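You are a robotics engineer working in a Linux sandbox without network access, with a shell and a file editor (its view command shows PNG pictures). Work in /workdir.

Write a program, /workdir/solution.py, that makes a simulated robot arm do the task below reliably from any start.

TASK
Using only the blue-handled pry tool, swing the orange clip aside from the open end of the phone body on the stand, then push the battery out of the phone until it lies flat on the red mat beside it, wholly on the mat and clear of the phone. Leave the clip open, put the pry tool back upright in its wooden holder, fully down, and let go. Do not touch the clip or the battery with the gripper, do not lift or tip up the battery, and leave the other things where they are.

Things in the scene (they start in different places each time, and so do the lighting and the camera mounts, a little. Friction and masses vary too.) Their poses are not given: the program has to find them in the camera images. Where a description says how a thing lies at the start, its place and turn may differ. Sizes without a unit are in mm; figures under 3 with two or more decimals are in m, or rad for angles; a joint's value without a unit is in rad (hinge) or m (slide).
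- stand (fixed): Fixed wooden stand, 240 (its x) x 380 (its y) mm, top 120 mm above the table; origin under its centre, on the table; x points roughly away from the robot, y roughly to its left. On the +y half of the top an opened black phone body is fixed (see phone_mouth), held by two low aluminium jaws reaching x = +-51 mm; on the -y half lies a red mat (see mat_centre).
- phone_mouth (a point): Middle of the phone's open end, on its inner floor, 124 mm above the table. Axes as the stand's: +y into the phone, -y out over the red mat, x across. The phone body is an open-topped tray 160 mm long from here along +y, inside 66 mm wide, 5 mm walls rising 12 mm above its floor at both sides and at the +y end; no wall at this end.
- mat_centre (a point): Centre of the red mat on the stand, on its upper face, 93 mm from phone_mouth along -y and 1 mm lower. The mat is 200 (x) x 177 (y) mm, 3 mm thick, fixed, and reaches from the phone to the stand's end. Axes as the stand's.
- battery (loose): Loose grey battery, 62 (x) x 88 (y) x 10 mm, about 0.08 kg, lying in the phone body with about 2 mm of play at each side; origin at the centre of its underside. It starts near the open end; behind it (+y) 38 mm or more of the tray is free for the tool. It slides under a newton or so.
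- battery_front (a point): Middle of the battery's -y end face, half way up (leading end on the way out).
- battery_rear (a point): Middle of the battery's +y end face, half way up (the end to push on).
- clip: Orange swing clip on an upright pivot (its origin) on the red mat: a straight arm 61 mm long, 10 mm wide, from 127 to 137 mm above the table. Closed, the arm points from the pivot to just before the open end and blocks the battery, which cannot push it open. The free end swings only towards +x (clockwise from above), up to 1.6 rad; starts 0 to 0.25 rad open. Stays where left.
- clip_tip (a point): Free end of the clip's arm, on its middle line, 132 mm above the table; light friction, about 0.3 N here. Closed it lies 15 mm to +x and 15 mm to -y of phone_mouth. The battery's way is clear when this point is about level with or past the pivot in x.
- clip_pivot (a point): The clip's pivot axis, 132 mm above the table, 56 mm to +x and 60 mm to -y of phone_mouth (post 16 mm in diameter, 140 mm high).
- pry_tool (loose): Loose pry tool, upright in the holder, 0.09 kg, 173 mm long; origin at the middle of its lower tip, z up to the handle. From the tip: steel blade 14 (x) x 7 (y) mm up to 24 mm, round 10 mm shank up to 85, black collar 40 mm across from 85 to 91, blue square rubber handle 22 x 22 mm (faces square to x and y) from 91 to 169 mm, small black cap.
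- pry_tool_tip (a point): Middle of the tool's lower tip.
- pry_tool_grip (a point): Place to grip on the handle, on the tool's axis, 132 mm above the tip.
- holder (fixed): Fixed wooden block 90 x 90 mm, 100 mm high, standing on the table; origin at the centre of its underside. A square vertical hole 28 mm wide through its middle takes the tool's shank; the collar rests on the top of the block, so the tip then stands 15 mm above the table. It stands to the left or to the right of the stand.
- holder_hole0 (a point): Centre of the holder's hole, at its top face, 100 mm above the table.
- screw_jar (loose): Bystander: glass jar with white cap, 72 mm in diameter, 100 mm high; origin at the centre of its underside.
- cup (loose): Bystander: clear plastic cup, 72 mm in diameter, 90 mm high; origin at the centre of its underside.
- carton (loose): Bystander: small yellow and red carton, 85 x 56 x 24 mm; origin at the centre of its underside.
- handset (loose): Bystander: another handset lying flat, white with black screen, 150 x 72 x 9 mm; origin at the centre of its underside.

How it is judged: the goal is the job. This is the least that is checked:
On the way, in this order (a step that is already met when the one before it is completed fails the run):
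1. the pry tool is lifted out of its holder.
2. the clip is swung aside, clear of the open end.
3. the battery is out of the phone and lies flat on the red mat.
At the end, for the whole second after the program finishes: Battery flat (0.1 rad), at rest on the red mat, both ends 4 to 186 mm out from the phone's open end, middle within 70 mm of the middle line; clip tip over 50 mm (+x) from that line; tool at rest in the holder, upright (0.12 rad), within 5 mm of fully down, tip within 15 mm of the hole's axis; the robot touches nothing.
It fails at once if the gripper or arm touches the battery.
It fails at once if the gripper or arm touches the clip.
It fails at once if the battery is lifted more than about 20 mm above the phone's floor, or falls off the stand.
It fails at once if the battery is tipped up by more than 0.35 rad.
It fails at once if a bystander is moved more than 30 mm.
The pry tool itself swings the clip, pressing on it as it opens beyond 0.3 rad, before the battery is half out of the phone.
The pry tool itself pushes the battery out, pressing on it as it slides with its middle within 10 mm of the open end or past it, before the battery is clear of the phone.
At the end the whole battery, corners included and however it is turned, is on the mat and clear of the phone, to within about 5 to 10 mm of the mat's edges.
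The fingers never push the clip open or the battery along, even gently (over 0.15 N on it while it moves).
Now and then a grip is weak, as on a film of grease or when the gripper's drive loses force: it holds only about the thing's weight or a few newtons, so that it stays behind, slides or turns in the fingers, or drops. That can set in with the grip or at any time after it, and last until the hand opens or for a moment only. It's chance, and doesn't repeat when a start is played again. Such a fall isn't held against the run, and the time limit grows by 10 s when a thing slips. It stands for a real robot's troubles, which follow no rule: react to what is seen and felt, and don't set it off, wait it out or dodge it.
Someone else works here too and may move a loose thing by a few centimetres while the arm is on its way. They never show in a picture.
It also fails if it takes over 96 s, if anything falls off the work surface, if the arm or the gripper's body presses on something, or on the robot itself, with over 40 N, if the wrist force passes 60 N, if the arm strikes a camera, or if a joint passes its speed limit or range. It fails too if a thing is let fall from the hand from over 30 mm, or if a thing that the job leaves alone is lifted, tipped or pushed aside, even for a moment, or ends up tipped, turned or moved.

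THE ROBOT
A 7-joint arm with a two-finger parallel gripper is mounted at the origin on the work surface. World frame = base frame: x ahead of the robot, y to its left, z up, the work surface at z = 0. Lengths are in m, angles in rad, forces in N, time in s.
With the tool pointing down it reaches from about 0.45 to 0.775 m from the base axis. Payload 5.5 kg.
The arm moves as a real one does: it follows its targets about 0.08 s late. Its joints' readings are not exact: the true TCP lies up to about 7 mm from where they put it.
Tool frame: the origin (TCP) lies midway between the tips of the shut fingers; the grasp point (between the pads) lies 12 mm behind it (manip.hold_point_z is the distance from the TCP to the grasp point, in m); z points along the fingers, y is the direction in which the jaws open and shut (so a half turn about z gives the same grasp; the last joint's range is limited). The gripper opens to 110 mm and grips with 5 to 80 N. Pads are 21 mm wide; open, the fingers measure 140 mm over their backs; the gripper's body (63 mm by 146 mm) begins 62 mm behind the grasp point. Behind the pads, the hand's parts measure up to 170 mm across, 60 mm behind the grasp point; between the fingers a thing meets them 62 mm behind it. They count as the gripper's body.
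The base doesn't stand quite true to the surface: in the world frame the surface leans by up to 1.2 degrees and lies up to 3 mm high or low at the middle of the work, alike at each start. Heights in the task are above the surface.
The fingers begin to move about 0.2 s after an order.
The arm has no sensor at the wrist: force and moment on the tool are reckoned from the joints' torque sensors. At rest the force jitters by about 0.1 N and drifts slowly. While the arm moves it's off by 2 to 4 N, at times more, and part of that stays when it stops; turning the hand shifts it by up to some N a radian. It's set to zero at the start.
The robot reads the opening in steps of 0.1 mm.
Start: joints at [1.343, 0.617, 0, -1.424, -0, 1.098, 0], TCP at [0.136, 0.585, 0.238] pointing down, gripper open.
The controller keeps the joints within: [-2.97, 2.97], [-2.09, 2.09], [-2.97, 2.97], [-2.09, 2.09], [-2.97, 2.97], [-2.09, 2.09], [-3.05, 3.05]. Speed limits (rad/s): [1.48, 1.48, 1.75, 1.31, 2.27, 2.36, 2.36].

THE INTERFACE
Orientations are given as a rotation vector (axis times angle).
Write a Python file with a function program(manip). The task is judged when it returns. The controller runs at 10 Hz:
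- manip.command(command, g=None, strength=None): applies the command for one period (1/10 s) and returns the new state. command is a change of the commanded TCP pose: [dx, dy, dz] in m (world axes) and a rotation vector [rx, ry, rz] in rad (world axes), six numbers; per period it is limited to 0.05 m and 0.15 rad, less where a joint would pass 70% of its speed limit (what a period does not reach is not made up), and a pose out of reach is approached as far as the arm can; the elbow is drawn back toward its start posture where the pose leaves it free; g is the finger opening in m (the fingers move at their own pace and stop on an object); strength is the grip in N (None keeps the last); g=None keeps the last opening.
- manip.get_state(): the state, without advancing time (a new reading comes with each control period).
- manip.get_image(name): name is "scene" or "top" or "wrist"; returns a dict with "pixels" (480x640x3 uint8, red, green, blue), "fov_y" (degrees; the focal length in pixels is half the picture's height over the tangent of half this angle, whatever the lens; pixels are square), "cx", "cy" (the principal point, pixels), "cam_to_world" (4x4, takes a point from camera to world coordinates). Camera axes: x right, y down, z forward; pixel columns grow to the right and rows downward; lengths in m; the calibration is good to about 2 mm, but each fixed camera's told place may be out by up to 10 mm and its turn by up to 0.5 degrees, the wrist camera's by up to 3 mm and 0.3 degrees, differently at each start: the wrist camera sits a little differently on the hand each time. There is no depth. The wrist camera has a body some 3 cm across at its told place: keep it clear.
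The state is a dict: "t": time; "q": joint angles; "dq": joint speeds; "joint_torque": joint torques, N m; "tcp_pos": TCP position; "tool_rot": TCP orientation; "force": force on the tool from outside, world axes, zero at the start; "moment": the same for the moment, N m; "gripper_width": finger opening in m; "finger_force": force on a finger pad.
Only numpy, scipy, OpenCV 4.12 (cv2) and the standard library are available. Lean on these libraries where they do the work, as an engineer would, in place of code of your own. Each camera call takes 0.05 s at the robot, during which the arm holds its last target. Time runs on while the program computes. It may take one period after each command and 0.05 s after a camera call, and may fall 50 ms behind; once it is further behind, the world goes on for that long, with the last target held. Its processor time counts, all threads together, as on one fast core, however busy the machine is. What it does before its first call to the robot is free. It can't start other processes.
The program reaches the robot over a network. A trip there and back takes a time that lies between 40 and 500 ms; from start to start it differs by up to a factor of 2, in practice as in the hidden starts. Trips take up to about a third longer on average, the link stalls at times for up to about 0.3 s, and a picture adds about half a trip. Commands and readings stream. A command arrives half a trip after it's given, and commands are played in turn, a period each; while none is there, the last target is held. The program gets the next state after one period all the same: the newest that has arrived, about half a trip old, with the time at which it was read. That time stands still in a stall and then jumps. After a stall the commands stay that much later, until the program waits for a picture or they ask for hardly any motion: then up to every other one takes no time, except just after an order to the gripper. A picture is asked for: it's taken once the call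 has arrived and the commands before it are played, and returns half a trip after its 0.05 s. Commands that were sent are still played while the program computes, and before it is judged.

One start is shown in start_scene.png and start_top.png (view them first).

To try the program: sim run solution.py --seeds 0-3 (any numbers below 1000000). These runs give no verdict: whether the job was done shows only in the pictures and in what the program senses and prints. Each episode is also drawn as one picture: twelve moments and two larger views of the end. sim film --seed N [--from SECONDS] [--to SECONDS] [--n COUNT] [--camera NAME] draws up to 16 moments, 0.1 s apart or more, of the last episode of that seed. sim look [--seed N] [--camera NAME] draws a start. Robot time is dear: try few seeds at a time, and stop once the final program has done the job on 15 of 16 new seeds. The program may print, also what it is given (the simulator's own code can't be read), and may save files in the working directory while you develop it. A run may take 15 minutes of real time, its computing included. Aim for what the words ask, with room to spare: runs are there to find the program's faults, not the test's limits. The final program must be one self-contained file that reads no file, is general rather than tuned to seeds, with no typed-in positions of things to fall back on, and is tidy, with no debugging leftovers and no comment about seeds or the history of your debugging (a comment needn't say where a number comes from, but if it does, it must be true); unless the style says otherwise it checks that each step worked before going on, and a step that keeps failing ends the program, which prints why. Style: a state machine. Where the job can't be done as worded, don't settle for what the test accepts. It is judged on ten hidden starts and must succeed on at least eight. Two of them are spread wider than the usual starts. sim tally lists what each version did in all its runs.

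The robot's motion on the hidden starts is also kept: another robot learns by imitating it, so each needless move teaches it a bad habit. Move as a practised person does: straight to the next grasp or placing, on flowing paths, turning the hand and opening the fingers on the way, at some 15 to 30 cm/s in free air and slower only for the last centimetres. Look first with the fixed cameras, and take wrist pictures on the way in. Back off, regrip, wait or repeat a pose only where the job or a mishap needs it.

View /workdir/start_scene.png

View /workdir/start_top.png

```bash
cd /workdir; ls -la; sim --help; sim run --help; sim look --help; sim film --help; nproc; python3 -c "import cv2, scipy; print(cv2.__version__, scipy.__version__)"
```

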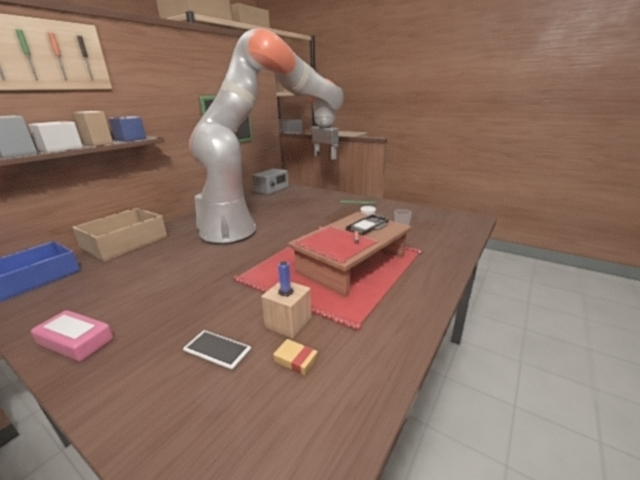

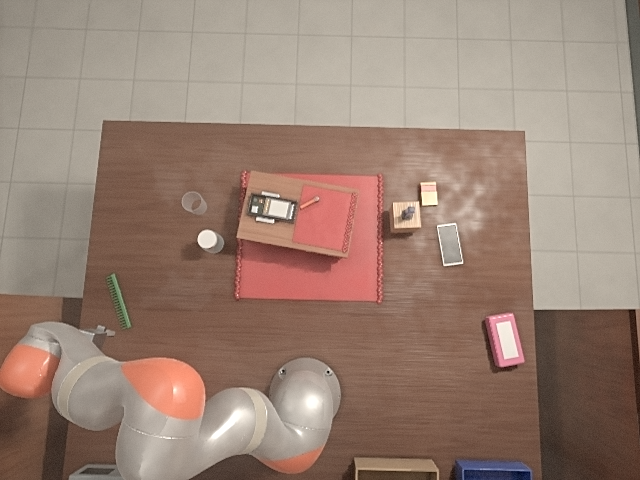

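```text
total 776
drwxr-xr-x  3 agent agent   4096 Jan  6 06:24 .
drwxr-xr-x 23 root  root    4096 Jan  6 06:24 ..
drwxr-xr-x  2 agent agent   4096 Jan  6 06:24 pics
-rw-r--r--  1 agent agent 369806 Jan  1  1970 start_scene.png
-rw-r--r--  1 agent agent 407322 Jan  1  1970 start_top.png
usage: sim [-h] {run,look,film,tally} ...

positional arguments:
  {run,look,film,tally}

options:
  -h, --help            show this help message and exit
usage: sim run [-h] [--seeds SEEDS] [--film] program

positional arguments:
  program

options:
  -h, --help     show this help message and exit
  --seeds SEEDS
  --film
usage: sim look [-h] [--seed SEED] [--camera CAMERA]

options:
  -h, --help       show this help message and exit
  --seed SEED
  --camera CAMERA
usage: sim film [-h] [--seed SEED] [--from START] [--to STOP] [--n N]
                [--camera CAMERA]

options:
  -h, --help       show this help message and exit
  --seed SEED
  --from START
  --to STOP
  --n N
  --camera CAMERA
4
4.12.0 1.16.1
```

```bash
cd /workdir; for s in 1 2 3; do sim look --seed $s; done; sim look --seed 1 --camera wrist; ls pics; sim tally; python3 -c "import matplotlib, PIL"
```

```text
picture: /workdir/pics/look_1.png
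picture: /workdir/pics/look_2.png
picture: /workdir/pics/look_3.png
picture: /workdir/pics/look_4.png
look_1.png
look_2.png
look_3.png
look_4.png
no runs yet
Traceback (most recent call last):
  File "<string>", line 1, in <module>
    import matplotlib, PIL
ModuleNotFoundError: No module named 'matplotlib'
```

View /workdir/pics/look_1.png

View /workdir/pics/look_2.png

View /workdir/pics/look_4.png

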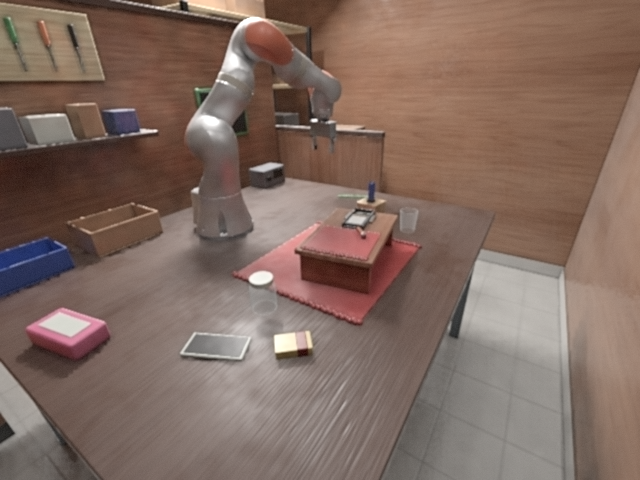

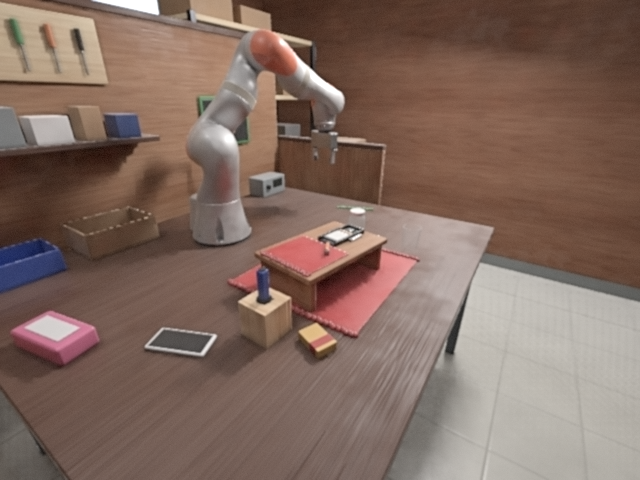

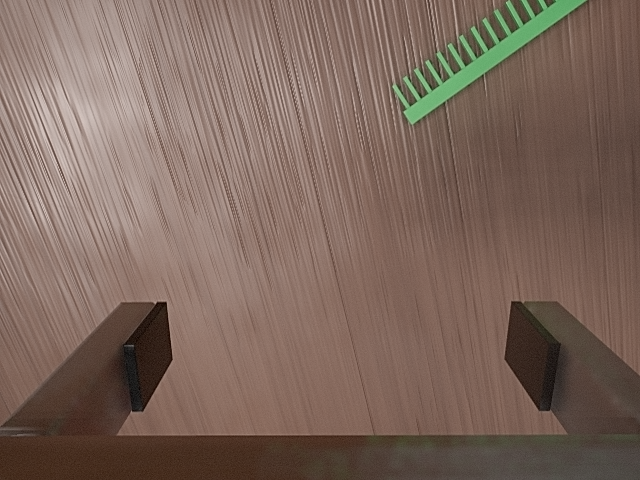

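```bash
cd /workdir; mkdir -p data; cat > probe.py <<'E'
import numpy as np, pickle, os, time
def program(manip):
    s=manip.get_state()
    d={n:manip.get_image(n) for n in ("top","scene","wrist")}
    d['state']=s
    np.set_printoptions(precision=4,suppress=True)
    print(s, manip.hold_point_z, manip.get_state()['t'], [a for a in dir(manip) if a[0]!='_'])
    for n in ("top","scene","wrist"):
        print(n,{k:v for k,v in d[n].items() if k!='pixels'})
    pickle.dump(d,open('data/start_%d.pkl'%(time.time()*1000),'wb'))
E
sim run probe.py --seeds 0-1; ls data
```

```text
seed 0: ran (1.87 s)
  peaks (forces smoothed over 0.04 s; joint_speed as a share of its limit): {'wrist_N': 0.03, 'joint_speed': 0.0}
  printed:
    {'t': 0.0, 'q': array([ 1.343 ,  0.6173,  0.    , -1.4244,  0.    ,  1.0983,  0.    ]), 'dq': array([-0.0011, -0.0003, -0.0006,  0.0003,  0.0005,  0.0016,  0.0001]), 'joint_torque': array([  1.1495, -60.1581,  -0.0014,  24.6552,  -0.5864,   0.0051,
             0.0044]), 'tcp_pos': array([0.1355, 0.5845, 0.2375]), 'tool_rot': array([-1.9538,  2.4585,  0.0016]), 'force': array([0., 0., 0.]), 'moment': array([-0.004 , -0.0026, -0.006 ]), 'finger_force': 0.0, 'gripper_width': 0.11046600000000001} 0.0125 0.5333 ['IKError', 'command', 'get_image', 'get_state', 'hold_point_z']
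    top {'fov_y': 56.874119806118685, 'cx': 329.6347615989526, 'cy': 238.1567309440252, 'cam_to_world': array([[ 0.0079, -0.9791,  0.2032,  0.2297],
           [-0.9999, -0.0098, -0.0079, -0.0469],
           [ 0.0098, -0.2031, -0.9791,  1.5738],
           [ 0.    ,  0.    ,  0.    ,  1.    ]])}
    scene {'fov_y': 74.0, 'cx': 321.73425746058865, 'cy': 242.83392138280328, 'cam_to_world': array([[ 0.8235,  0.2576, -0.5055,  1.068 ],
           [ 0.5672, -0.3514,  0.7449, -0.8611],
           [ 0.0143, -0.9001, -0.4355,  0.5742],
           [ 0.    ,  0.    ,  0.    ,  1.    ]])}
    wrist {'fov_y': 54.23136065619121, 'cx': 325.59289289130646, 'cy': 231.8564372217289, 'cam_to_world': array([[ 0.9743, -0.2152, -0.0657,  0.1461],
           [-0.225 , -0.9342, -0.2768,  0.6558],
           [-0.0018,  0.2845, -0.9587,  0.3744],
           [ 0.    ,  0.    ,  0.    ,  1.    ]])}
seed 1: ran (2.17 s)
  peaks (forces smoothed over 0.04 s; joint_speed as a share of its limit): {'wrist_N': 0.03, 'joint_speed': 0.0}
  printed:
    {'t': 0.0, 'q': array([ 1.343 ,  0.6173,  0.    , -1.4244,  0.    ,  1.0983, -0.    ]), 'dq': array([-0.0009,  0.0001,  0.0012,  0.0011,  0.0006,  0.0009,  0.0004]), 'joint_torque': array([  1.1501, -60.1533,   0.0009,  24.6609,  -0.5822,   0.0069,
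             0.0043]), 'tcp_pos': array([0.1355, 0.5845, 0.2375]), 'tool_rot': array([-1.9538,  2.4585,  0.0016]), 'force': array([0., 0., 0.]), 'moment': array([ 0.0059, -0.0136,  0.004 ]), 'finger_force': 0.0, 'gripper_width': 0.11046600000000001} 0.0125 0.7917 ['IKError', 'command', 'get_image', 'get_state', 'hold_point_z']
    top {'fov_y': 56.874119806118685, 'cx': 329.6347615989526, 'cy': 238.1567309440252, 'cam_to_world': array([[ 0.0139, -0.9779,  0.2084,  0.2245],
           [-0.9995, -0.0191, -0.0231, -0.0249],
           [ 0.0266, -0.208 , -0.9778,  1.5522],
           [ 0.    ,  0.    ,  0.    ,  1.    ]])}
    scene {'fov_y': 74.0, 'cx': 321.73425746058865, 'cy': 242.83392138280328, 'cam_to_world': array([[ 0.8394,  0.2465, -0.4844,  1.0539],
           [ 0.5435, -0.3903,  0.7432, -0.8392],
           [-0.0059, -0.8871, -0.4615,  0.5704],
           [ 0.    ,  0.    ,  0.    ,  1.    ]])}
    wrist {'fov_y': 54.23136065619121, 'cx': 325.59289289130646, 'cy': 231.8564372217289, 'cam_to_world': array([[ 0.9743, -0.2152, -0.0657,  0.1461],
           [-0.225 , -0.9342, -0.2768,  0.6558],
           [-0.0018,  0.2845, -0.9587,  0.3744],
           [ 0.    ,  0.    ,  0.    ,  1.    ]])}
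2 run
start_1799216713879.pkl
start_1799216714151.pkl
```

```bash
cd /workdir; cat > probe.py <<'E'
import numpy as np, pickle, os, time
def program(manip):
    d={n:manip.get_image(n) for n in ("top","scene")}
    pickle.dump(d,open('data/start_%d.pkl'%(time.time()*1000),'wb'))
E
for s in 2 3 4 5 6 7 8 9 10 11; do sim run probe.py --seeds $s | head -1; done
cd data; i=0; for f in start_1*.pkl; do mv $f s$i.pkl; i=$((i+1)); done; cd ..
cat > mont.py <<'E'
import pickle,cv2,numpy as np
T=[]
for i in range(12):
    d=pickle.load(open(f'data/s{i}.pkl','rb'))
    T.append(cv2.resize(d['top']['pixels'][130:320,150:480,::-1],None,fx=2,fy=2,interpolation=cv2.INTER_CUBIC))
cv2.imwrite('m.png',np.vstack([np.hstack(T[i:i+3]) for i in range(0,12,3)]))
E
python3 mont.py
```

View /workdir/m.png

```text
seed 2: ran (1.67 s)
seed 3: ran (1.75 s)
seed 4: ran (1.72 s)
seed 5: ran (1.87 s)
seed 6: ran (1.72 s)
seed 7: ran (1.72 s)
seed 8: ran (1.75 s)
seed 9: ran (1.69 s)
seed 10: ran (1.86 s)
seed 11: ran (1.75 s)
```

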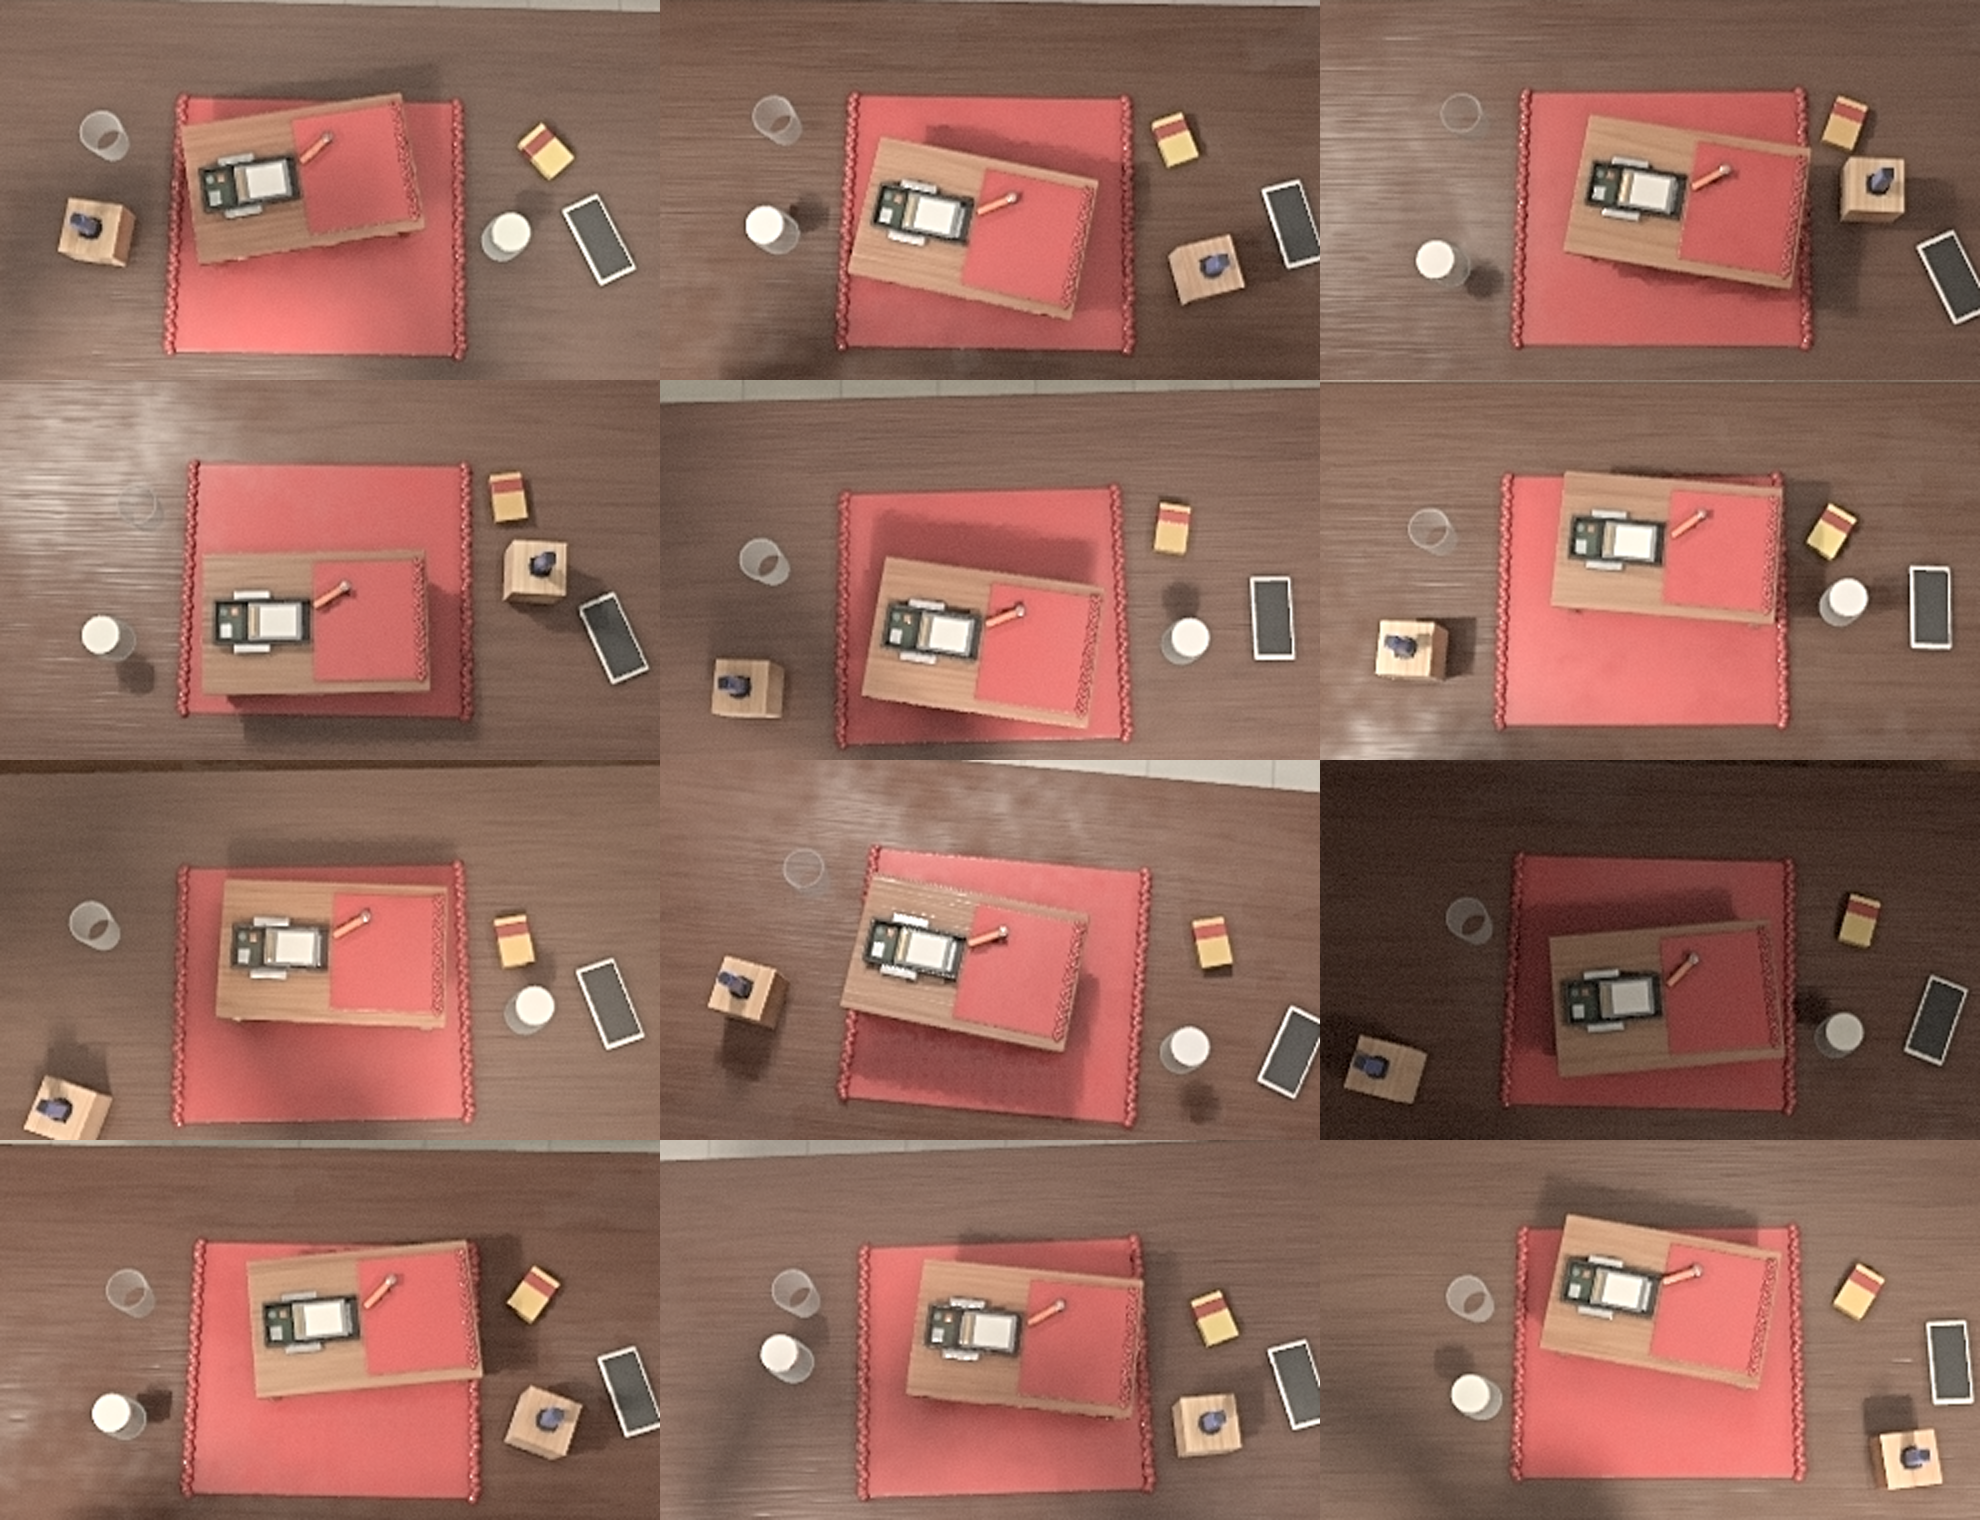

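```bash
cd /workdir; cat > base.py <<'E'
import numpy as np, cv2
from scipy.spatial.transform import Rotation as Rot
def rz(a): return Rot.from_rotvec([0,0,a]).as_matrix()
class View:
    def __init__(s,im):
        s.rgb=im['pixels'].astype(np.float32); s.f=240/np.tan(np.radians(im['fov_y'])/2)
        s.c=np.array([im['cx'],im['cy']]); T=np.array(im['cam_to_world']); s.R=T[:3,:3]; s.p=T[:3,3]
    def project(s,P):
        q=(np.asarray(P)-s.p)@s.R
        return q[...,:2]/q[...,2:]*s.f+s.c
    def on_plane(s,uv,z):
        uv=np.asarray(uv,float)
        d=np.concatenate([(uv-s.c)/s.f,np.ones(uv.shape[:-1]+(1,))],-1)@s.R.T
        return s.p+d*((z-s.p[2])/d[...,2:])
    def sample(s,P,img=None):
        uv=s.project(P).astype(np.float32)
        return cv2.remap(s.rgb if img is None else img,uv[...,0],uv[...,1],cv2.INTER_LINEAR,borderMode=cv2.BORDER_REPLICATE)
def grid(xs,ys,z):
    X,Y=np.meshgrid(xs,ys,indexing='ij'); return np.stack([X,Y,np.full_like(X,z)],-1)
def coarse_stand(v):
    st=0.004
    xs=np.arange(0.15,1.05,st); ys=np.arange(-0.6,0.6,st)
    c=v.sample(grid(xs,ys,0.125),cv2.GaussianBlur(v.rgb,(0,0),0.7))
    red=((c[...,0]-c[...,1])/(c.sum(-1)+20)).astype(np.float32)
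    k=np.arange(-56,57)*st; G=grid(k,k,0); best=(-1,)
    for a in np.arange(-0.8,0.81,0.04):
        L=G@rz(a); x,y=L[...,0],L[...,1]
        m=(abs(x)<0.12)&(abs(y)<0.19)
        t=np.zeros(x.shape,np.float32)
        t[(abs(x)<0.1)&(y<-0.008)&(y>-0.185)]=1
        t[(abs(x)<0.038)&(y>-0.004)&(y<0.16)]=-1
        t=(t-t[m].mean())*m; t/=np.abs(t).sum()
        r=cv2.matchTemplate(red,t.astype(np.float32),cv2.TM_CCORR)
        i,j=np.unravel_index(r.argmax(),r.shape)
        if r[i,j]>best[0]: best=(r[i,j],xs[i+56],ys[j+56],a)
    return best
def coarse_tool(v):
    st=0.003
    xs=np.arange(0.2,0.95,st); ys=np.arange(-0.7,0.7,st)
    c=v.sample(grid(xs,ys,0.15),cv2.GaussianBlur(v.rgb,(0,0),1.5))
    b=(c[...,2]-np.maximum(c[...,0],c[...,1]))/(c.sum(-1)+20)
    i,j=np.unravel_index(b.argmax(),b.shape)
    w=np.clip(b-b[i,j]/2,0,None); G=grid(xs,ys,0.15); w*=np.linalg.norm(G-G[i,j],axis=-1)<0.05
    return b[i,j],(G*w[...,None]).sum((0,1))/w.sum()
def coarse_holder(v,p):
    lg=np.log(cv2.GaussianBlur(v.rgb,(0,0),0.6)+10).mean(-1)
    best=(-9,)
    d=np.arange(-0.015,0.0151,0.0015); D=grid(d,d,0).reshape(-1,1,3)+[p[0],p[1],0.1]
    t=np.linspace(-0.038,0.038,10)
    for a in np.arange(-np.pi/4,np.pi/4,0.03):
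        def ring(h): return np.concatenate([np.c_[np.full(10,h),t,0*t]@rz(a+k*np.pi/2).T for k in range(4)])
        s=(v.sample(D+ring(0.042),lg)-v.sample(D+ring(0.048),lg)).mean(1)
        if s.max()>best[0]: best=(s.max(),*D[s.argmax(),0,:2],a)
    return best
E
cat > t1.py <<'E'
from base import *
import pickle,time
T=[]
for i in range(12):
    d=pickle.load(open(f'data/s{i}.pkl','rb')); v=View(d['top']); t=time.process_time()
    s=coarse_stand(v); b=coarse_tool(v); h=coarse_holder(v,b[1]); print(np.round(s,3),np.round(b[0],3),np.round(b[1],3),np.round(h,3),time.process_time()-t)
    im=cv2.resize(d['top']['pixels'][...,::-1],None,fx=2,fy=2)
    for (x,y,a),w,l,z in((s[1:],.12,.19,.12),(h[1:],.045,.045,.1)):
        P=np.array([[w,l,z],[w,-l,z],[-w,-l,z],[-w,l,z]])@rz(a).T+[x,y,0]
        cv2.polylines(im,[np.int32(v.project(P)*2+1)],True,(0,255,0))
    T.append(im[260:640,300:960])
cv2.imwrite('m.png',np.vstack([np.hstack(T[i:i+3]) for i in range(0,12,3)]))
E
python3 t1.py
```

View /workdir/m.png

```text
[0.077 0.594 0.048 0.2  ] 0.023 [0.506 0.388 0.15 ] [ 0.42   0.507  0.388 -0.125] 0.2595815189999999
[ 0.082  0.518  0.024 -0.2  ] 0.052 [ 0.449 -0.376  0.15 ] [ 0.543  0.453 -0.383  0.235] 0.153450109
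[ 0.086  0.558 -0.04  -0.16 ] 0.013 [ 0.585 -0.359  0.15 ] [ 0.465  0.588 -0.365 -0.035] 0.14208364099999993
[0.078 0.466 0.012 0.04 ] 0.002 [ 0.564 -0.367  0.15 ] [ 0.435  0.571 -0.377 -0.035] 0.13887109599999992
[ 0.078  0.474  0.    -0.16 ] 0.012 [0.409 0.403 0.15 ] [ 0.367  0.407  0.403 -0.065] 0.14065010900000008
[ 0.082  0.614 -0.04  -0.08 ] 0.016 [0.445 0.394 0.15 ] [ 0.493  0.445  0.395 -0.035] 0.14123631800000003
[ 0.074  0.59  -0.016 -0.04 ] 0.024 [0.331 0.415 0.15 ] [ 0.51   0.333  0.418 -0.335] 0.14169346900000002
[ 0.075  0.558  0.06  -0.12 ] 0.003 [0.478 0.428 0.15 ] [ 0.549  0.475  0.422 -0.155] 0.14240854000000014
[ 0.088  0.498 -0.028  0.12 ] 0.063 [0.366 0.435 0.15 ] [ 0.71   0.369  0.444 -0.215] 0.1420143399999998
[ 0.085  0.618 -0.04   0.12 ] 0.026 [ 0.45  -0.354  0.15 ] [ 0.445  0.453 -0.361 -0.335] 0.14519948000000005
[ 0.075  0.566 -0.032 -0.12 ] 0.032 [ 0.409 -0.336  0.15 ] [ 0.437  0.413 -0.344  0.055] 0.14146731799999968
[ 0.079  0.414  0.244 -0.12 ] 0.016 [ 0.331 -0.423  0.15 ] [ 0.533  0.332 -0.424  0.115] 0.14111791900000004
```

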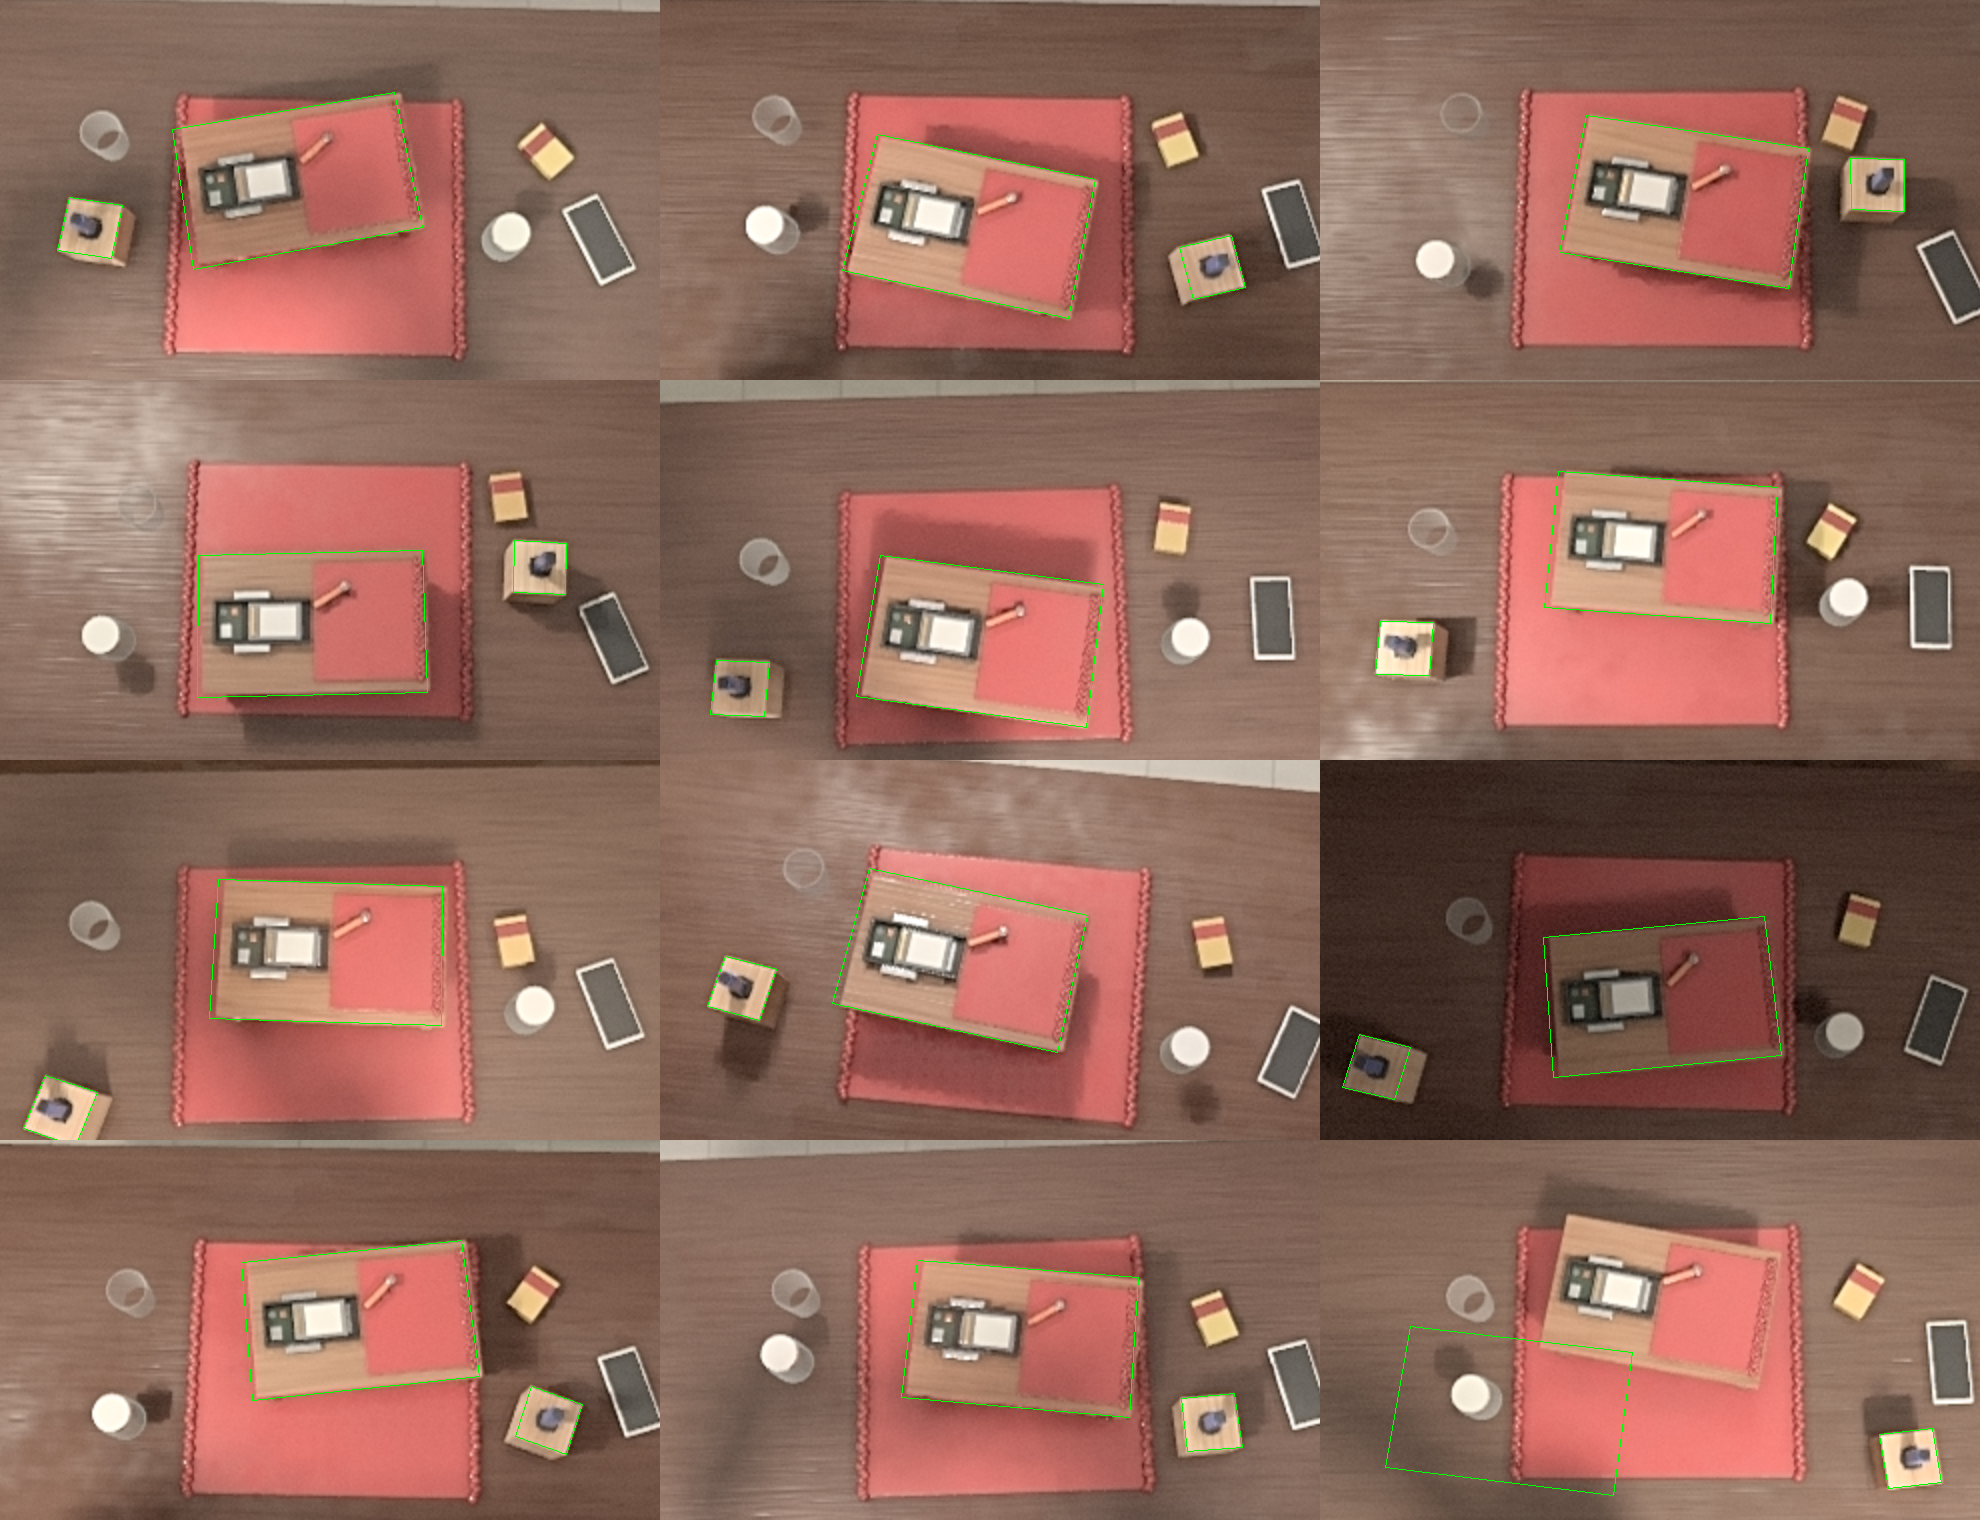

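```bash
cd /workdir; python3 - <<'E'
s=open('base.py').read()
a=s.index('def coarse_stand'); b=s.index('def coarse_tool')
s=s[:a]+'''def coarse_stand(v):
    st=0.005
    c=cv2.GaussianBlur(v.rgb,(0,0),0.7)
    red=((c[...,0]-c[...,1])/(c.sum(-1)+20)).astype(np.float32)
    L=grid(np.arange(-23,24)*st,np.arange(-35,39)*st,0); x,y=L[...,0],L[...,1]
    t=np.zeros(x.shape,np.float32)
    t[(abs(x)<0.1)&(y<-0.004)]=1
    t[(abs(x)<0.038)&(y>0)&(y<0.165)]=-1
    G0=grid(np.arange(-0.4,0.4,st),np.arange(-0.5,0.5,st),0); best=(-1,)
    for a in np.arange(-0.8,0.81,0.04):
        G=G0@rz(a).T+[0.58,0,0.125]
        r=cv2.matchTemplate(v.sample(G,red),t,cv2.TM_CCOEFF_NORMED)
        i,j=np.unravel_index(r.argmax(),r.shape)
        if r[i,j]>best[0]: best=(r[i,j],*G[i+23,j+35,:2],a)
    return best
'''+s[b:]
open('base.py','w').write(s)
E
python3 t1.py
cat base.py > probe.py; cat >> probe.py <<'E'
import pickle,time
DOWN=np.diag([-1.,1,-1])
def program(m):
    log=[]
    def snap(n,tag):
        im=m.get_image(n); log.append((tag,im,m.get_state())); return View(im)
    v=snap('top','top')
    s=coarse_stand(v); h=coarse_holder(v,coarse_tool(v)[1])
    st=m.get_state(); cur=[np.array(st['tcp_pos']),Rot.from_rotvec(st['tool_rot'])]
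    def go(p,yaw,sp=0.25,g=None):
        p=np.array(p); R=Rot.from_matrix(rz(yaw)@DOWN); p0,R0=cur
        pol=lambda p:np.array([np.hypot(*p[:2]),np.arctan2(p[1],p[0]),p[2]])
        n=int(max(np.linalg.norm(p-p0)/sp*15,5)); w=(R*R0.inv()).as_rotvec(); last=p0;lu=0
        for k in range(1,n+1):
            u=k/n; u=u*u*(3-2*u); q=pol(p0)+(pol(p)-pol(p0))*u; q=np.array([q[0]*np.cos(q[1]),q[0]*np.sin(q[1]),q[2]])
            st=m.command(np.r_[q-last,w*(u-lu)],g=g); last=q;lu=u
        cur[:]=p,R
    def wait(n,**k):
        for _ in range(n): st=m.command(np.zeros(6),**k)
        print(round(st['t'],2),np.round((st['tcp_pos']-cur[0])*1e3,2),np.round((Rot.from_rotvec(st['tool_rot'])*cur[1].inv()).as_rotvec(),4),np.round(st['force'],2),st['gripper_width'],st['finger_force'],np.round(st['q'],2))
    go([h[1],h[2],0.26],h[3],g=0.06); snap('wrist','hover0'); wait(3); snap('wrist','hover')
    go([h[1],h[2],0.205],h[3]); wait(2); snap('wrist','low')
    go([h[1],h[2],0.135],h[3],0.1); wait(2); snap('wrist','pre')
    wait(10,g=0.0,strength=40); snap('wrist','grip')
    go([h[1],h[2],0.29],h[3]); wait(2); snap('wrist','lift')
    S=lambda x,y,z: rz(s[3])@[x,y,z]+[s[1],s[2],0]
    go(S(0.01,-0.05,0.29),s[3]); wait(3); snap('wrist','stand'); snap('scene','scene'); snap('top','top2')
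    go(S(0,0.12,0.28),s[3]); wait(3); snap('wrist','rear')
    pickle.dump((s,h,log),open('data/run_%d.pkl'%(time.time()*1000),'wb'))
E
sim run probe.py --seeds 0-1; ls data
```

```text
[0.931 0.598 0.039 0.2  ] 0.023 [0.506 0.388 0.15 ] [ 0.42   0.507  0.388 -0.125] 0.26391187100000013
[ 0.929  0.517  0.018 -0.2  ] 0.052 [ 0.449 -0.376  0.15 ] [ 0.543  0.453 -0.383  0.235] 0.1677133690000001
[ 0.927  0.558 -0.042 -0.16 ] 0.013 [ 0.585 -0.359  0.15 ] [ 0.465  0.588 -0.365 -0.035] 0.17260976299999986
[0.921 0.469 0.011 0.04 ] 0.002 [ 0.564 -0.367  0.15 ] [ 0.435  0.571 -0.377 -0.035] 0.17529812300000014
[ 0.928  0.473 -0.003 -0.16 ] 0.012 [0.409 0.403 0.15 ] [ 0.367  0.407  0.403 -0.065] 0.17124825200000005
[ 0.925  0.611 -0.048 -0.08 ] 0.016 [0.445 0.394 0.15 ] [ 0.493  0.445  0.395 -0.035] 0.17582704500000013
[ 0.919  0.589 -0.02  -0.04 ] 0.024 [0.331 0.415 0.15 ] [ 0.51   0.333  0.418 -0.335] 0.17430767599999997
[ 0.932  0.557  0.058 -0.12 ] 0.003 [0.478 0.428 0.15 ] [ 0.549  0.475  0.422 -0.155] 0.1624770449999997
[ 0.923  0.499 -0.035  0.12 ] 0.063 [0.366 0.435 0.15 ] [ 0.71   0.369  0.444 -0.215] 0.1686264679999998
[ 0.925  0.621 -0.045  0.12 ] 0.026 [ 0.45  -0.354  0.15 ] [ 0.445  0.453 -0.361 -0.335] 0.16635269700000022
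[ 0.924  0.565 -0.039 -0.12 ] 0.032 [ 0.409 -0.336  0.15 ] [ 0.437  0.413 -0.344  0.055] 0.156405699
[ 0.923  0.605 -0.005 -0.2  ] 0.016 [ 0.331 -0.423  0.15 ] [ 0.533  0.332 -0.424  0.115] 0.158520271
seed 0: ran (17.71 s, 0.17 s of it while the program computed)
  peaks (forces smoothed over 0.04 s; joint_speed as a share of its limit): {'wrist_N': 3.16, 'joint_speed': 0.33}
  printed:
    6.92 [ 0.    0.01 -0.01] [0. 0. 0.] [ 4.91 -3.73 -0.63] 0.059964 0.0 [-0.59  0.59 -0.16 -1.42  0.1   1.14 -1.01]
    7.83 [-0.12  0.1   0.16] [ 0.0004  0.0004 -0.    ] [ 5.75 -3.54 -1.94] 0.059964 0.0 [-0.62  0.65 -0.12 -1.47  0.08  1.03 -1.  ]
    9.22 [-0.05  0.04  0.05] [ 0.0001  0.0002 -0.    ] [ 3.64 -5.61 -0.39] 0.059964 0.0 [-0.65  0.74 -0.07 -1.51  0.06  0.89 -0.98]
    10.42 [ 0.01 -0.02  0.02] [-0. -0. -0.] [ 3.74 -5.81  0.85] 0.021888 39.77503180503845 [-0.67  0.74 -0.05 -1.51  0.04  0.89 -0.97]
    11.71 [ 0.09 -0.08 -0.18] [-0.0003 -0.0004 -0.    ] [ 5.17 -4.27 -0.74] 0.021888 39.77241575717926 [-0.68  0.55 -0.04 -1.39  0.02  1.2  -0.95]
    14.3 [-0.02  0.01 -0.03] [0.     0.0001 0.0001] [ 4.21 -6.93 -1.26] 0.021888 39.772735834121704 [-0.07  0.39  0.01 -1.64 -0.    1.12  0.14]
    16.18 [-0.03  0.02 -0.05] [-0.      0.0001  0.0002] [ 4.7  -6.61 -1.54] 0.021888 39.77237641811371 [ 0.21  0.48  0.05 -1.52 -0.03  1.14  0.47]
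seed 1: ran (15.46 s, 0.17 s of it while the program computed)
  peaks (forces smoothed over 0.04 s; joint_speed as a share of its limit): {'wrist_N': 3.17, 'joint_speed': 0.28}
  printed:
    3.47 [-0.01  0.02 -0.01] [-0.  0.  0.] [-6.43  2.19  0.49] 0.059964 0.0 [ 0.79  0.69 -0.24 -1.25  0.16  1.21  0.68]
    4.46 [-0.09 -0.07  1.88] [-0.0003  0.0004 -0.    ] [-6.69  0.65 -2.74] 0.059964 0.0 [ 0.76  0.74 -0.17 -1.3   0.13  1.11  0.7 ]
    5.95 [-0.06 -0.05  0.63] [-0.0002  0.0002 -0.    ] [-7.02  1.72 -0.36] 0.059964 0.0 [ 0.71  0.83 -0.1  -1.35  0.09  0.97  0.72]
    7.24 [-0.01 -0.02 -0.03] [-0.  0. -0.] [-7.12  1.45 -0.28] 0.021774 39.812307357788086 [ 0.69  0.83 -0.07 -1.35  0.06  0.97  0.74]
    8.63 [ 0.12  0.08 -1.75] [ 0.0003 -0.0005 -0.    ] [-6.67  2.07  1.68] 0.021774 39.81231451034546 [ 0.68  0.66 -0.05 -1.22  0.03  1.27  0.76]
    11.62 [-0.02 -0.03 -0.03] [-0.      0.0001 -0.0002] [-3.47 -0.05 -0.97] 0.021774 39.99982953071594 [ 0.    0.61 -0.02 -1.3   0.01  1.24 -0.22]
    13.79 [-0.02  0.01 -0.03] [0.     0.0001 0.0003] [-4.07  1.5  -2.22] 0.021774 39.999672174453735 [ 0.26  0.56  0.02 -1.39 -0.01  1.18  0.07]
seed 0 drawn, picture: /workdir/pics/film_14_0.png
seed 1 drawn, picture: /workdir/pics/film_14_1.png
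2 run
run_1799216880849.pkl
run_1799216881903.pkl
s0.pkl
s1.pkl
s10.pkl
s11.pkl
s2.pkl
s3.pkl
s4.pkl
s5.pkl
s6.pkl
s7.pkl
s8.pkl
s9.pkl
```

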